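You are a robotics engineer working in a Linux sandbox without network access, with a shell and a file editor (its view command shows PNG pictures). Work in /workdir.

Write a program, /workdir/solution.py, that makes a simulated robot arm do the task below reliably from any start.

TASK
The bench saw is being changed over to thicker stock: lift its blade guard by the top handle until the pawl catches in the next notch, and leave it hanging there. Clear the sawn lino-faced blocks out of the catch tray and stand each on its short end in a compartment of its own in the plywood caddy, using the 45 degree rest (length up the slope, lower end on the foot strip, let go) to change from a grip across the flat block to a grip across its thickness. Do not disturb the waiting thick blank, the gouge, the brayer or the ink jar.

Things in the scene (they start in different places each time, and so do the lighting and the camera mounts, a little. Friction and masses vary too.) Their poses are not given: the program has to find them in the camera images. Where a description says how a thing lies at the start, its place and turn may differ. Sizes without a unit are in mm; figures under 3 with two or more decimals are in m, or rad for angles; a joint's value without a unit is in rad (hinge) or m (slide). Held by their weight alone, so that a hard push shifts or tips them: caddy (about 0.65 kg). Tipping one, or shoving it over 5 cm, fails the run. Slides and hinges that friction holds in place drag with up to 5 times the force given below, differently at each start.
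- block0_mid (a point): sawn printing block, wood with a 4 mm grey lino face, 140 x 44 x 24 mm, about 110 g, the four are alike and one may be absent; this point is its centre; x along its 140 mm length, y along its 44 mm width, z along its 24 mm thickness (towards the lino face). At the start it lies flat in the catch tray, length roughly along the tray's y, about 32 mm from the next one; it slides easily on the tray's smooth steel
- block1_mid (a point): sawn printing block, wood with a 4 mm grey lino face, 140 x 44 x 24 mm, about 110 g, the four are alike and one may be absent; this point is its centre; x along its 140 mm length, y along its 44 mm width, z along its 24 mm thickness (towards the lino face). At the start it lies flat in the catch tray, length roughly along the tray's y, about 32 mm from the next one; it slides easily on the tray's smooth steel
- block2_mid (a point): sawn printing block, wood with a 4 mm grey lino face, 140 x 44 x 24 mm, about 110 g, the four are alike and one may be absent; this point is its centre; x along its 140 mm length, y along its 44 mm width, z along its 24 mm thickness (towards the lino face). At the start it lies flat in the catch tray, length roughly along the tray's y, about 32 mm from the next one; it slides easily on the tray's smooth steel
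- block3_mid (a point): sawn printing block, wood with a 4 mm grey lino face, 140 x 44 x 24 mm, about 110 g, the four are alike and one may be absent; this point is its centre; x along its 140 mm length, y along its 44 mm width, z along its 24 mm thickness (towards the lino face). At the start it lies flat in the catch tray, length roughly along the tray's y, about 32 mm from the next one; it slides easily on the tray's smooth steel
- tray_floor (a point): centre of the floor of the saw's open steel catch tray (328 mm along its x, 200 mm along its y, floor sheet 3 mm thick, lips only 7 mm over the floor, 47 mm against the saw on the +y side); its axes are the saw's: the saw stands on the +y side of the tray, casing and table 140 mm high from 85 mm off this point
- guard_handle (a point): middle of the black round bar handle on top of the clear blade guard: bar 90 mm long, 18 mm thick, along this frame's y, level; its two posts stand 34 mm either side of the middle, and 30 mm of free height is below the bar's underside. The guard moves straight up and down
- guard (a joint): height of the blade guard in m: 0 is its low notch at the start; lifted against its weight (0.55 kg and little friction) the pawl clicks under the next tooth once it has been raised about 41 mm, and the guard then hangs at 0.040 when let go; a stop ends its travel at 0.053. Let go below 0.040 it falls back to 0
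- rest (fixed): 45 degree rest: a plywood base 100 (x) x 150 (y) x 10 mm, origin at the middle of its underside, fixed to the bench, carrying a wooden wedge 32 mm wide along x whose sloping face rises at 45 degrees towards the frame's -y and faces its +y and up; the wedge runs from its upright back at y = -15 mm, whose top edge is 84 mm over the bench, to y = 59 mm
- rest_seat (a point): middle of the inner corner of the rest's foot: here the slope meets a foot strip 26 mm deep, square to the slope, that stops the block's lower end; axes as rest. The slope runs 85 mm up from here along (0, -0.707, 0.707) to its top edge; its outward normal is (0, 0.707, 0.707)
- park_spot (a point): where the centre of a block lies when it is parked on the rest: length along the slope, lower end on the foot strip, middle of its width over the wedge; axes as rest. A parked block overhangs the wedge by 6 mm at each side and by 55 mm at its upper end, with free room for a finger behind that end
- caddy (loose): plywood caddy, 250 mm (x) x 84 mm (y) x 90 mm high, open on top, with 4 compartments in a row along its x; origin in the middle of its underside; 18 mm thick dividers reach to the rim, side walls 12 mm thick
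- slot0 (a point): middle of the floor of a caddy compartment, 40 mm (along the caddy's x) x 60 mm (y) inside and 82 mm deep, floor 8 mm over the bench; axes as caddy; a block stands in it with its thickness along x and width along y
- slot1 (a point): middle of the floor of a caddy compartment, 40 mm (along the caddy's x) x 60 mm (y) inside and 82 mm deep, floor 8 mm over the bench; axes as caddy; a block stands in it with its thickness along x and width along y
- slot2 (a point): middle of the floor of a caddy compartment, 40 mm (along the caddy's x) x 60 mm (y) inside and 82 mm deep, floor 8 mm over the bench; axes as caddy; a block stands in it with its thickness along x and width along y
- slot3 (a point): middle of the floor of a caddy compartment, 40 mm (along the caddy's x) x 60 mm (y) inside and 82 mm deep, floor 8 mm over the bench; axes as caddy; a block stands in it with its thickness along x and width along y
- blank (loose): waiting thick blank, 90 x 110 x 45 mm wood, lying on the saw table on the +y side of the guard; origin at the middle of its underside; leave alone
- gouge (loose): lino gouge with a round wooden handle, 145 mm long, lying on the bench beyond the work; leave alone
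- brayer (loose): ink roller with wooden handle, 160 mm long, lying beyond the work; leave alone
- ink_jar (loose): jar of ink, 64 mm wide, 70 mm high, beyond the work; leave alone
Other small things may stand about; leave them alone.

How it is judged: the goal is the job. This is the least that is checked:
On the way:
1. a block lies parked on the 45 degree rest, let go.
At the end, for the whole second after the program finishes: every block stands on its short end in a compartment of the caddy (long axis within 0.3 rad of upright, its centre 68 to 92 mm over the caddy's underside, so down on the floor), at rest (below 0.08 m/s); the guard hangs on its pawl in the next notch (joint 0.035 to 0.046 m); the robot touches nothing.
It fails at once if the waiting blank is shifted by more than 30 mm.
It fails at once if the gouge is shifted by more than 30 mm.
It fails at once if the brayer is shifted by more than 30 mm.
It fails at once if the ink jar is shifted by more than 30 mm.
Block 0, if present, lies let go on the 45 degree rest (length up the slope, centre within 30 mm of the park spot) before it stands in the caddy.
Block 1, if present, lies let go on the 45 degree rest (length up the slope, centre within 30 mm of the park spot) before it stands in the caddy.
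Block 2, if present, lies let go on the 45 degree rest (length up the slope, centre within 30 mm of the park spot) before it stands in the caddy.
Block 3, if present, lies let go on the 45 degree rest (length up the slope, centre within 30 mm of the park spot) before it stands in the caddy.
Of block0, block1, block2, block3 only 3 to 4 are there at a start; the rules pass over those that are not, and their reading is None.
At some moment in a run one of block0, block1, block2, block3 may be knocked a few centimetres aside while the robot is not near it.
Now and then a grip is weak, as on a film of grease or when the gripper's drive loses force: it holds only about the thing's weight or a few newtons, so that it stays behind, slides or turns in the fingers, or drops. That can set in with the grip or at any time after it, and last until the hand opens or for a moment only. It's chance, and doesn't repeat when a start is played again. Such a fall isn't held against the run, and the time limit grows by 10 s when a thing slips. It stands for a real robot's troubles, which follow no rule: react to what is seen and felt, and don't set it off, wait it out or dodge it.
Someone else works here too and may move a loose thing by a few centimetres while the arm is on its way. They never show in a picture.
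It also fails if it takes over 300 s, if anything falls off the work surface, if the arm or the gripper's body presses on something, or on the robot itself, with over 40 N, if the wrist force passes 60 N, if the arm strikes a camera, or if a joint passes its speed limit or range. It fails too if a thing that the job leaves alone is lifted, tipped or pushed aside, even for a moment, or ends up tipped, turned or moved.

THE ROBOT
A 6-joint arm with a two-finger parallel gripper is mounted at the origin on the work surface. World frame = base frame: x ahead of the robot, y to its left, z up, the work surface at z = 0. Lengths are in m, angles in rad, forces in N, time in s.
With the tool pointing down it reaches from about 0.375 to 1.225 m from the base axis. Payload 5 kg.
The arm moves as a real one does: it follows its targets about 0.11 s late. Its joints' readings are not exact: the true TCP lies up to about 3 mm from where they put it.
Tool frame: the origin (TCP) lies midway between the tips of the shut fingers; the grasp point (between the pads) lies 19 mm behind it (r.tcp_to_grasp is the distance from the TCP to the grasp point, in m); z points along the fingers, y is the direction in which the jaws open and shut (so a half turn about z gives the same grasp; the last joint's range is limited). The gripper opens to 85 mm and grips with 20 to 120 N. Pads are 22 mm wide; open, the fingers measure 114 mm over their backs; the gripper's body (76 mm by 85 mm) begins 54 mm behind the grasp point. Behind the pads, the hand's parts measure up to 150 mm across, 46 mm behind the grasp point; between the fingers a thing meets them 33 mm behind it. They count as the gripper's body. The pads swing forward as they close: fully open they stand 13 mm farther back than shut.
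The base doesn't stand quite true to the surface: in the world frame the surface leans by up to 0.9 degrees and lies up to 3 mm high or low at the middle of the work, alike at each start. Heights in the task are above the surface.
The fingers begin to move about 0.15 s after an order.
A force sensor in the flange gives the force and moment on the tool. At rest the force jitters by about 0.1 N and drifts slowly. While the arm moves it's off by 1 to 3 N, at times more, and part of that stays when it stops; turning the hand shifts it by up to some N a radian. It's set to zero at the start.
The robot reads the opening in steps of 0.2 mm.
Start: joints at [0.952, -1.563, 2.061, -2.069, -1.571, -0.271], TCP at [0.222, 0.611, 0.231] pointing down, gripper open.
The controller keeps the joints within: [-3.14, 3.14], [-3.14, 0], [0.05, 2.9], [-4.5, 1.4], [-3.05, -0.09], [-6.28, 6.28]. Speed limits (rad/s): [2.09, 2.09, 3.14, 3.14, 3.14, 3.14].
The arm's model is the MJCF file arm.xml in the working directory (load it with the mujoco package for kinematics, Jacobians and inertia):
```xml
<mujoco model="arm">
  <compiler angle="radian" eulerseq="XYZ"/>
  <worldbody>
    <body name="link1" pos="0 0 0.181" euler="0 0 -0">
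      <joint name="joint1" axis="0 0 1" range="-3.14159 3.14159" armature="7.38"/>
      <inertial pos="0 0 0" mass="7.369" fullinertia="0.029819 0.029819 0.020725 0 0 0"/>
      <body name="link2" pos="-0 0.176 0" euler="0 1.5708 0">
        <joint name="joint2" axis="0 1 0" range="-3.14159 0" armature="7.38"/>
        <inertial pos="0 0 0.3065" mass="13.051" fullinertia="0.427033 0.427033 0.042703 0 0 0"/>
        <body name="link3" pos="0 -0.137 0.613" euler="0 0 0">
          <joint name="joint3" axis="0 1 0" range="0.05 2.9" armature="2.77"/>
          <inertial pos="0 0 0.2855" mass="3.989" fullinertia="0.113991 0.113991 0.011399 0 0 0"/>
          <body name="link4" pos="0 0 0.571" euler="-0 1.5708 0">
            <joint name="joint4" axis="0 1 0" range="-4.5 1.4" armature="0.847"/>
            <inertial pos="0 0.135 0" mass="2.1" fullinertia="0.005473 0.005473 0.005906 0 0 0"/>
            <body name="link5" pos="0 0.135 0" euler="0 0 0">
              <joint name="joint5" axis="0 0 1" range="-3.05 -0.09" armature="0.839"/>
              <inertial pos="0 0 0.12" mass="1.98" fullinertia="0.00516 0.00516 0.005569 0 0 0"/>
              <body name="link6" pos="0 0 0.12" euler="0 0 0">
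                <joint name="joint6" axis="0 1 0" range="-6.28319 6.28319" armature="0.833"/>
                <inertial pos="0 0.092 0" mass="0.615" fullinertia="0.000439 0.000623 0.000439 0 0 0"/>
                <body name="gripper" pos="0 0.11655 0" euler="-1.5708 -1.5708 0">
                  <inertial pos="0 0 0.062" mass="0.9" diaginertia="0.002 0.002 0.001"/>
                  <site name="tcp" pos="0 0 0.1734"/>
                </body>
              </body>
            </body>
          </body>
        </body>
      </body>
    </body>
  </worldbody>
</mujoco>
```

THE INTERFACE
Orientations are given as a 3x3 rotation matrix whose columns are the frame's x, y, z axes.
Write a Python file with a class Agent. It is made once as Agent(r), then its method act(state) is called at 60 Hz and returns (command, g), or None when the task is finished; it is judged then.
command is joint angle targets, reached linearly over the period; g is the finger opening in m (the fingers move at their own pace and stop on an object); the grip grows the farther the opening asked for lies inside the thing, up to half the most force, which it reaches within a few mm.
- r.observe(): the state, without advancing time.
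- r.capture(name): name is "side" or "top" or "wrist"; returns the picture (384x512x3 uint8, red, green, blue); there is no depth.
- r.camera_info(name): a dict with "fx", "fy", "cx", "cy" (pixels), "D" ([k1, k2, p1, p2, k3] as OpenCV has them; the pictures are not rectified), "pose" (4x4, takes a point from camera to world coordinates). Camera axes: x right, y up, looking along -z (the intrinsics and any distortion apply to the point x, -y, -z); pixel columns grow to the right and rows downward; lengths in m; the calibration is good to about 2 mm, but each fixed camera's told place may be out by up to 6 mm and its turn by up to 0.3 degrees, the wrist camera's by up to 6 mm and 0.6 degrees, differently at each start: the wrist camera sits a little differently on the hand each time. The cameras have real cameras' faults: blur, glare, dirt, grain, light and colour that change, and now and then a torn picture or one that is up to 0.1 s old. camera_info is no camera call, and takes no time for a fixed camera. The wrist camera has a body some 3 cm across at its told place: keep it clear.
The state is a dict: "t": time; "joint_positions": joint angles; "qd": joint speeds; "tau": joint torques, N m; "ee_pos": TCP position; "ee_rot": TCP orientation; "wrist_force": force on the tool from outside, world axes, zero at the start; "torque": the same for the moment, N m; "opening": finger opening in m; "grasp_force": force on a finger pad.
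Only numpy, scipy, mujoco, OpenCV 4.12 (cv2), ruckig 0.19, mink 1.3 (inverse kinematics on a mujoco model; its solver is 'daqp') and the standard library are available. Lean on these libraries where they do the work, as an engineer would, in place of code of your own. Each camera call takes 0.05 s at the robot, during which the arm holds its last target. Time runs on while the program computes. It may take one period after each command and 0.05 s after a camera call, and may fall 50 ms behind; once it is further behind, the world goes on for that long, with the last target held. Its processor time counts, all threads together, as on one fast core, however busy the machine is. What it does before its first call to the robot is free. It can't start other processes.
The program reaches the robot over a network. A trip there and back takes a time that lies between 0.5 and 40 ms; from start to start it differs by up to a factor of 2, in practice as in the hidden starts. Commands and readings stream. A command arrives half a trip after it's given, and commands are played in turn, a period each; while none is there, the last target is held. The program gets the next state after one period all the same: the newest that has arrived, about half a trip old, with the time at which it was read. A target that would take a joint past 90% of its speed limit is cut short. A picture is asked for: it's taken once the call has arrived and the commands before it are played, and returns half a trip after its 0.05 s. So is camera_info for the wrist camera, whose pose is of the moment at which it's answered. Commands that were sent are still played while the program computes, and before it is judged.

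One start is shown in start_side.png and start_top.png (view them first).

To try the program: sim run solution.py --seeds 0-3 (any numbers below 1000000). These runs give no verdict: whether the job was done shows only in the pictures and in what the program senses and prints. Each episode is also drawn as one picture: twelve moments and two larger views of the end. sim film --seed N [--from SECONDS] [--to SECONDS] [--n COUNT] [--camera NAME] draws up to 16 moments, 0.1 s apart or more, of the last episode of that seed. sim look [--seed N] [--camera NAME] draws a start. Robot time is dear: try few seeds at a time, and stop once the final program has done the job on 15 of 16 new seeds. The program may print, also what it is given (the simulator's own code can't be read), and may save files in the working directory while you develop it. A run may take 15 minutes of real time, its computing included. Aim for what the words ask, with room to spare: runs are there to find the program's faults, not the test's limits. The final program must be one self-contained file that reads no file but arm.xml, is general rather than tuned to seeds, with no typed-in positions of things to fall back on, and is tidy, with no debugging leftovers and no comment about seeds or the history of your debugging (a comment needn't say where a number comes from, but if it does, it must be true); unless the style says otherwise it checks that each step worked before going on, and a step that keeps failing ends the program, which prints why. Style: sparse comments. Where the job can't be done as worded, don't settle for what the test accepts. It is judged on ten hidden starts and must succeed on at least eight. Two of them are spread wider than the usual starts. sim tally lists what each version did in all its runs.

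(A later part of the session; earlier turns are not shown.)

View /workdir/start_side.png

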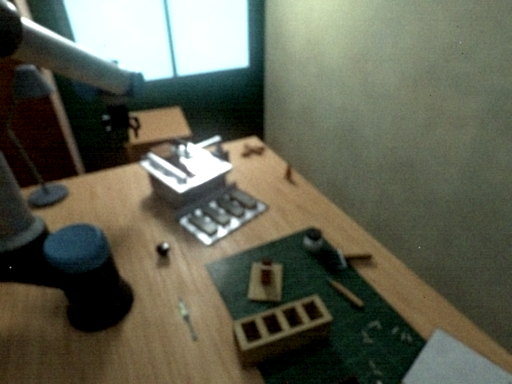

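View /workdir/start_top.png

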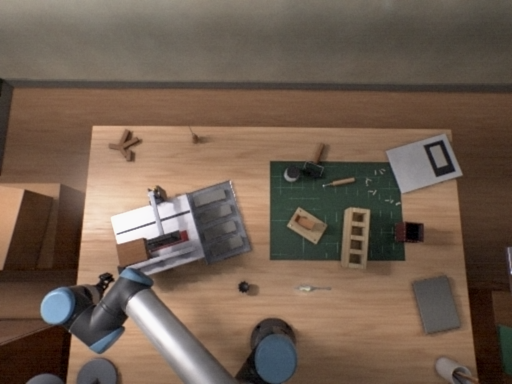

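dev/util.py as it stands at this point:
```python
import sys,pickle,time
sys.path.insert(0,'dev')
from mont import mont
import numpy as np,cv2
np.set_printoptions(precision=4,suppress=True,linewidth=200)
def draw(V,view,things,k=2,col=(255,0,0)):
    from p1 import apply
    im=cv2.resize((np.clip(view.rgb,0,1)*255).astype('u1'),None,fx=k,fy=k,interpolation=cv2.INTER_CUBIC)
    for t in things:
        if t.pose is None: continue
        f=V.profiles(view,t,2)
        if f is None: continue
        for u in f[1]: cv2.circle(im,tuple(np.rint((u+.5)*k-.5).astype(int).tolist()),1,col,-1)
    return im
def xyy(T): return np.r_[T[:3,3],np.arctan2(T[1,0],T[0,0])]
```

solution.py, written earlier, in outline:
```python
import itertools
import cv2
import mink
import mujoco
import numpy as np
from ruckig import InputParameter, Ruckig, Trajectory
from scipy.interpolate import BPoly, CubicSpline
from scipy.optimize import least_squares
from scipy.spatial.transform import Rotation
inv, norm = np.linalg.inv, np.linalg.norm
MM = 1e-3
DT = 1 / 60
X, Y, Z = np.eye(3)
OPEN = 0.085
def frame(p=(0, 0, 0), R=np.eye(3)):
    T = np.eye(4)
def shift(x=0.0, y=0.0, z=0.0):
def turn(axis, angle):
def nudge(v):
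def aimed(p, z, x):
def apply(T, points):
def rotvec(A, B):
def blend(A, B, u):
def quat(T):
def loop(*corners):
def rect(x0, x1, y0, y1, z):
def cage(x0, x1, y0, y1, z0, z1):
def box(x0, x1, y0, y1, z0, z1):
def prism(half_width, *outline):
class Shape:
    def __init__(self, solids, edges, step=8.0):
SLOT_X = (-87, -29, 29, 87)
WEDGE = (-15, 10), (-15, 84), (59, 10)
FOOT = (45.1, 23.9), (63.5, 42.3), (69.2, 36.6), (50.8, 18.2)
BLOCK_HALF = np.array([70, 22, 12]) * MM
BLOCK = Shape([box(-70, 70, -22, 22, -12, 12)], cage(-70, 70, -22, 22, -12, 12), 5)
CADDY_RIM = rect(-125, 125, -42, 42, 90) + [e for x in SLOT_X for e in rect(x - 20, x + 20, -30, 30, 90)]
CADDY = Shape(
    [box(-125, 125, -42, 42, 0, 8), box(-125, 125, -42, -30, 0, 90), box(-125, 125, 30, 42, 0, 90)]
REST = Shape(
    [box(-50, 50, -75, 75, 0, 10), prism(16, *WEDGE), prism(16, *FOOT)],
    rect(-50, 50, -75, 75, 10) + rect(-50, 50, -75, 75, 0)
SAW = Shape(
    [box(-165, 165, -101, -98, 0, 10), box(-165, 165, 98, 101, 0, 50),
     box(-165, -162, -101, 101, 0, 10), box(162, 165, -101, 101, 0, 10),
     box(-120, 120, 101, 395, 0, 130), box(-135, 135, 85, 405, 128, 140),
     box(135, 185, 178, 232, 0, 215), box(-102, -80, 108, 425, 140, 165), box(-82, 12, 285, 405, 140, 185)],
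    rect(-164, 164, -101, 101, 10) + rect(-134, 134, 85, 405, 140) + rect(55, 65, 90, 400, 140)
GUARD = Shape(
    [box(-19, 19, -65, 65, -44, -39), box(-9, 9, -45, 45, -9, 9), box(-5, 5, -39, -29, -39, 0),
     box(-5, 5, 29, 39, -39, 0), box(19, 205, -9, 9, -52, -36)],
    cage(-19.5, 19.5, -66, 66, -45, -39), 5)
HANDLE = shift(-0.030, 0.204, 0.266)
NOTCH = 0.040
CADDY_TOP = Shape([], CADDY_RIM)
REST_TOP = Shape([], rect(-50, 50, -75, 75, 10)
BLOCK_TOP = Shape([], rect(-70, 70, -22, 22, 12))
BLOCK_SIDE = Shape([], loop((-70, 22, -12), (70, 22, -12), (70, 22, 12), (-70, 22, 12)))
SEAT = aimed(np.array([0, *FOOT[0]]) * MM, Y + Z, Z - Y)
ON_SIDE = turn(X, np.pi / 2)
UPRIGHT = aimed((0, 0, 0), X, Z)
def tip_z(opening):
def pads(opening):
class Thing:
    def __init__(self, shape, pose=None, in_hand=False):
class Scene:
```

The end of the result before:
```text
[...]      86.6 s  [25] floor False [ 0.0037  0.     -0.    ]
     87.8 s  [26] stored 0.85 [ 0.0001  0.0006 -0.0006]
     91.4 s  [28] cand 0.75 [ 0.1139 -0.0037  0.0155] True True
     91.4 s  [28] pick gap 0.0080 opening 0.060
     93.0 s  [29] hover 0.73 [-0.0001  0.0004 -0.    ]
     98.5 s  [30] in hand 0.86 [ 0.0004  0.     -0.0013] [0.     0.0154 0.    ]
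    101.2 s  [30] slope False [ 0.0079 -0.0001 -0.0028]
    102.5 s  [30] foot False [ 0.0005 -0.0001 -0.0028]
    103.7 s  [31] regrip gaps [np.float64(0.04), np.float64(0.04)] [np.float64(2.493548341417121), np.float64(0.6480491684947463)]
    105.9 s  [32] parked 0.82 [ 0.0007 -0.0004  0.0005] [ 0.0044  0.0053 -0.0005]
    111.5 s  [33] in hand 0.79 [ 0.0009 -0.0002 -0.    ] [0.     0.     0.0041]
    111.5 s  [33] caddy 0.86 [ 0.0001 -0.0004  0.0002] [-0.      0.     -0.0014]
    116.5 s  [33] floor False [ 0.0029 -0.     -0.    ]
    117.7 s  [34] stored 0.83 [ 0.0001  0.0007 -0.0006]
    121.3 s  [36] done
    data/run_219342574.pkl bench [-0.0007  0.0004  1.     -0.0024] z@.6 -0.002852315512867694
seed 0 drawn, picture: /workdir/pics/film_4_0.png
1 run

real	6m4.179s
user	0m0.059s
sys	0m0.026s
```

View /workdir/pics/film_4_0.png

```bash
cd /workdir; cat > dev/show.py <<'E'
from util import *
sys.path.insert(0,'.')
from solution import *
def load(f):
    L=pickle.load(open(f,'rb'))
    A=Agent.__new__(Agent)
    A.saw,A.guard,A.rest,A.caddy=Thing(SAW),Thing(GUARD),Thing(REST),Thing(CADDY);A.blocks=[Block() for _ in range(4)]
    A.scene=Scene([A.saw,A.guard,A.rest,A.caddy]+A.blocks);A.vision=Vision(A.scene);A.say=print
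    def at(i):
        v=L['views'][i]
        for t,(p,h) in zip(A.scene.things,v['things']): t.pose,t.in_hand=p,h
        A.scene.mount,A.scene.bench=v['mount'],v['bench']
        return View([v['im']],v['ci'],v['st'])
    return L,A,at
def plot(L,t0,t1,f='m2.png'):
    T=L['trace'];T=T[(T[:,0]>t0)&(T[:,0]<t1)];im=np.full((900,1600,3),255,'u1')
    x=(T[:,0]-t0)/(t1-t0)*1600
    def ln(y,c): cv2.polylines(im,[np.c_[x,y].astype('i4')],False,c,1)
    for k,c in enumerate([(0,0,255),(0,160,0),(255,0,0)]): ln(250-10*(T[:,4+k]-T[0,4+k]),c)
    for v in range(-20,21,5): cv2.putText(im,str(v),(0,250-10*v),0,.4,(0,0,0))
    ln(890-T[:,3]*1000,(0,0,0));ln(890-T[:,7]*4000,(0,0,255));ln(890-T[:,8]*4,(255,0,0));ln(890-T[:,9]*4000,(0,200,200))
    for t in range(int(t0)+1,int(t1)+1): xx=int((t-t0)/(t1-t0)*1600);cv2.line(im,(xx,0),(xx,900),(220,220,220));cv2.putText(im,str(t),(xx,15),0,.4,(0,0,0))
    cv2.imwrite(f,im)
if __name__=='__main__':
    L,A,at=load(sys.argv[1])
    idx=eval(sys.argv[2]);k=float(sys.argv[3]) if len(sys.argv)>3 else 1
    ims=[]
    for i in idx:
        im=draw(A.vision,at(i),A.scene.things,k);cv2.putText(im,str(i),(5,20),0,.7,(0,0,255),2);ims.append(im)
    mont(ims,nc=int(4/k))
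    if len(sys.argv)>4: plot(L,*eval(sys.argv[4]))
E
python3 dev/show.py data/run_219342574.pkl "[8,9,10,11,12,13,14,15,16,17,18,25,26,33,34,35]" 1 19,58
```

View /workdir/m.png

View /workdir/m2.png

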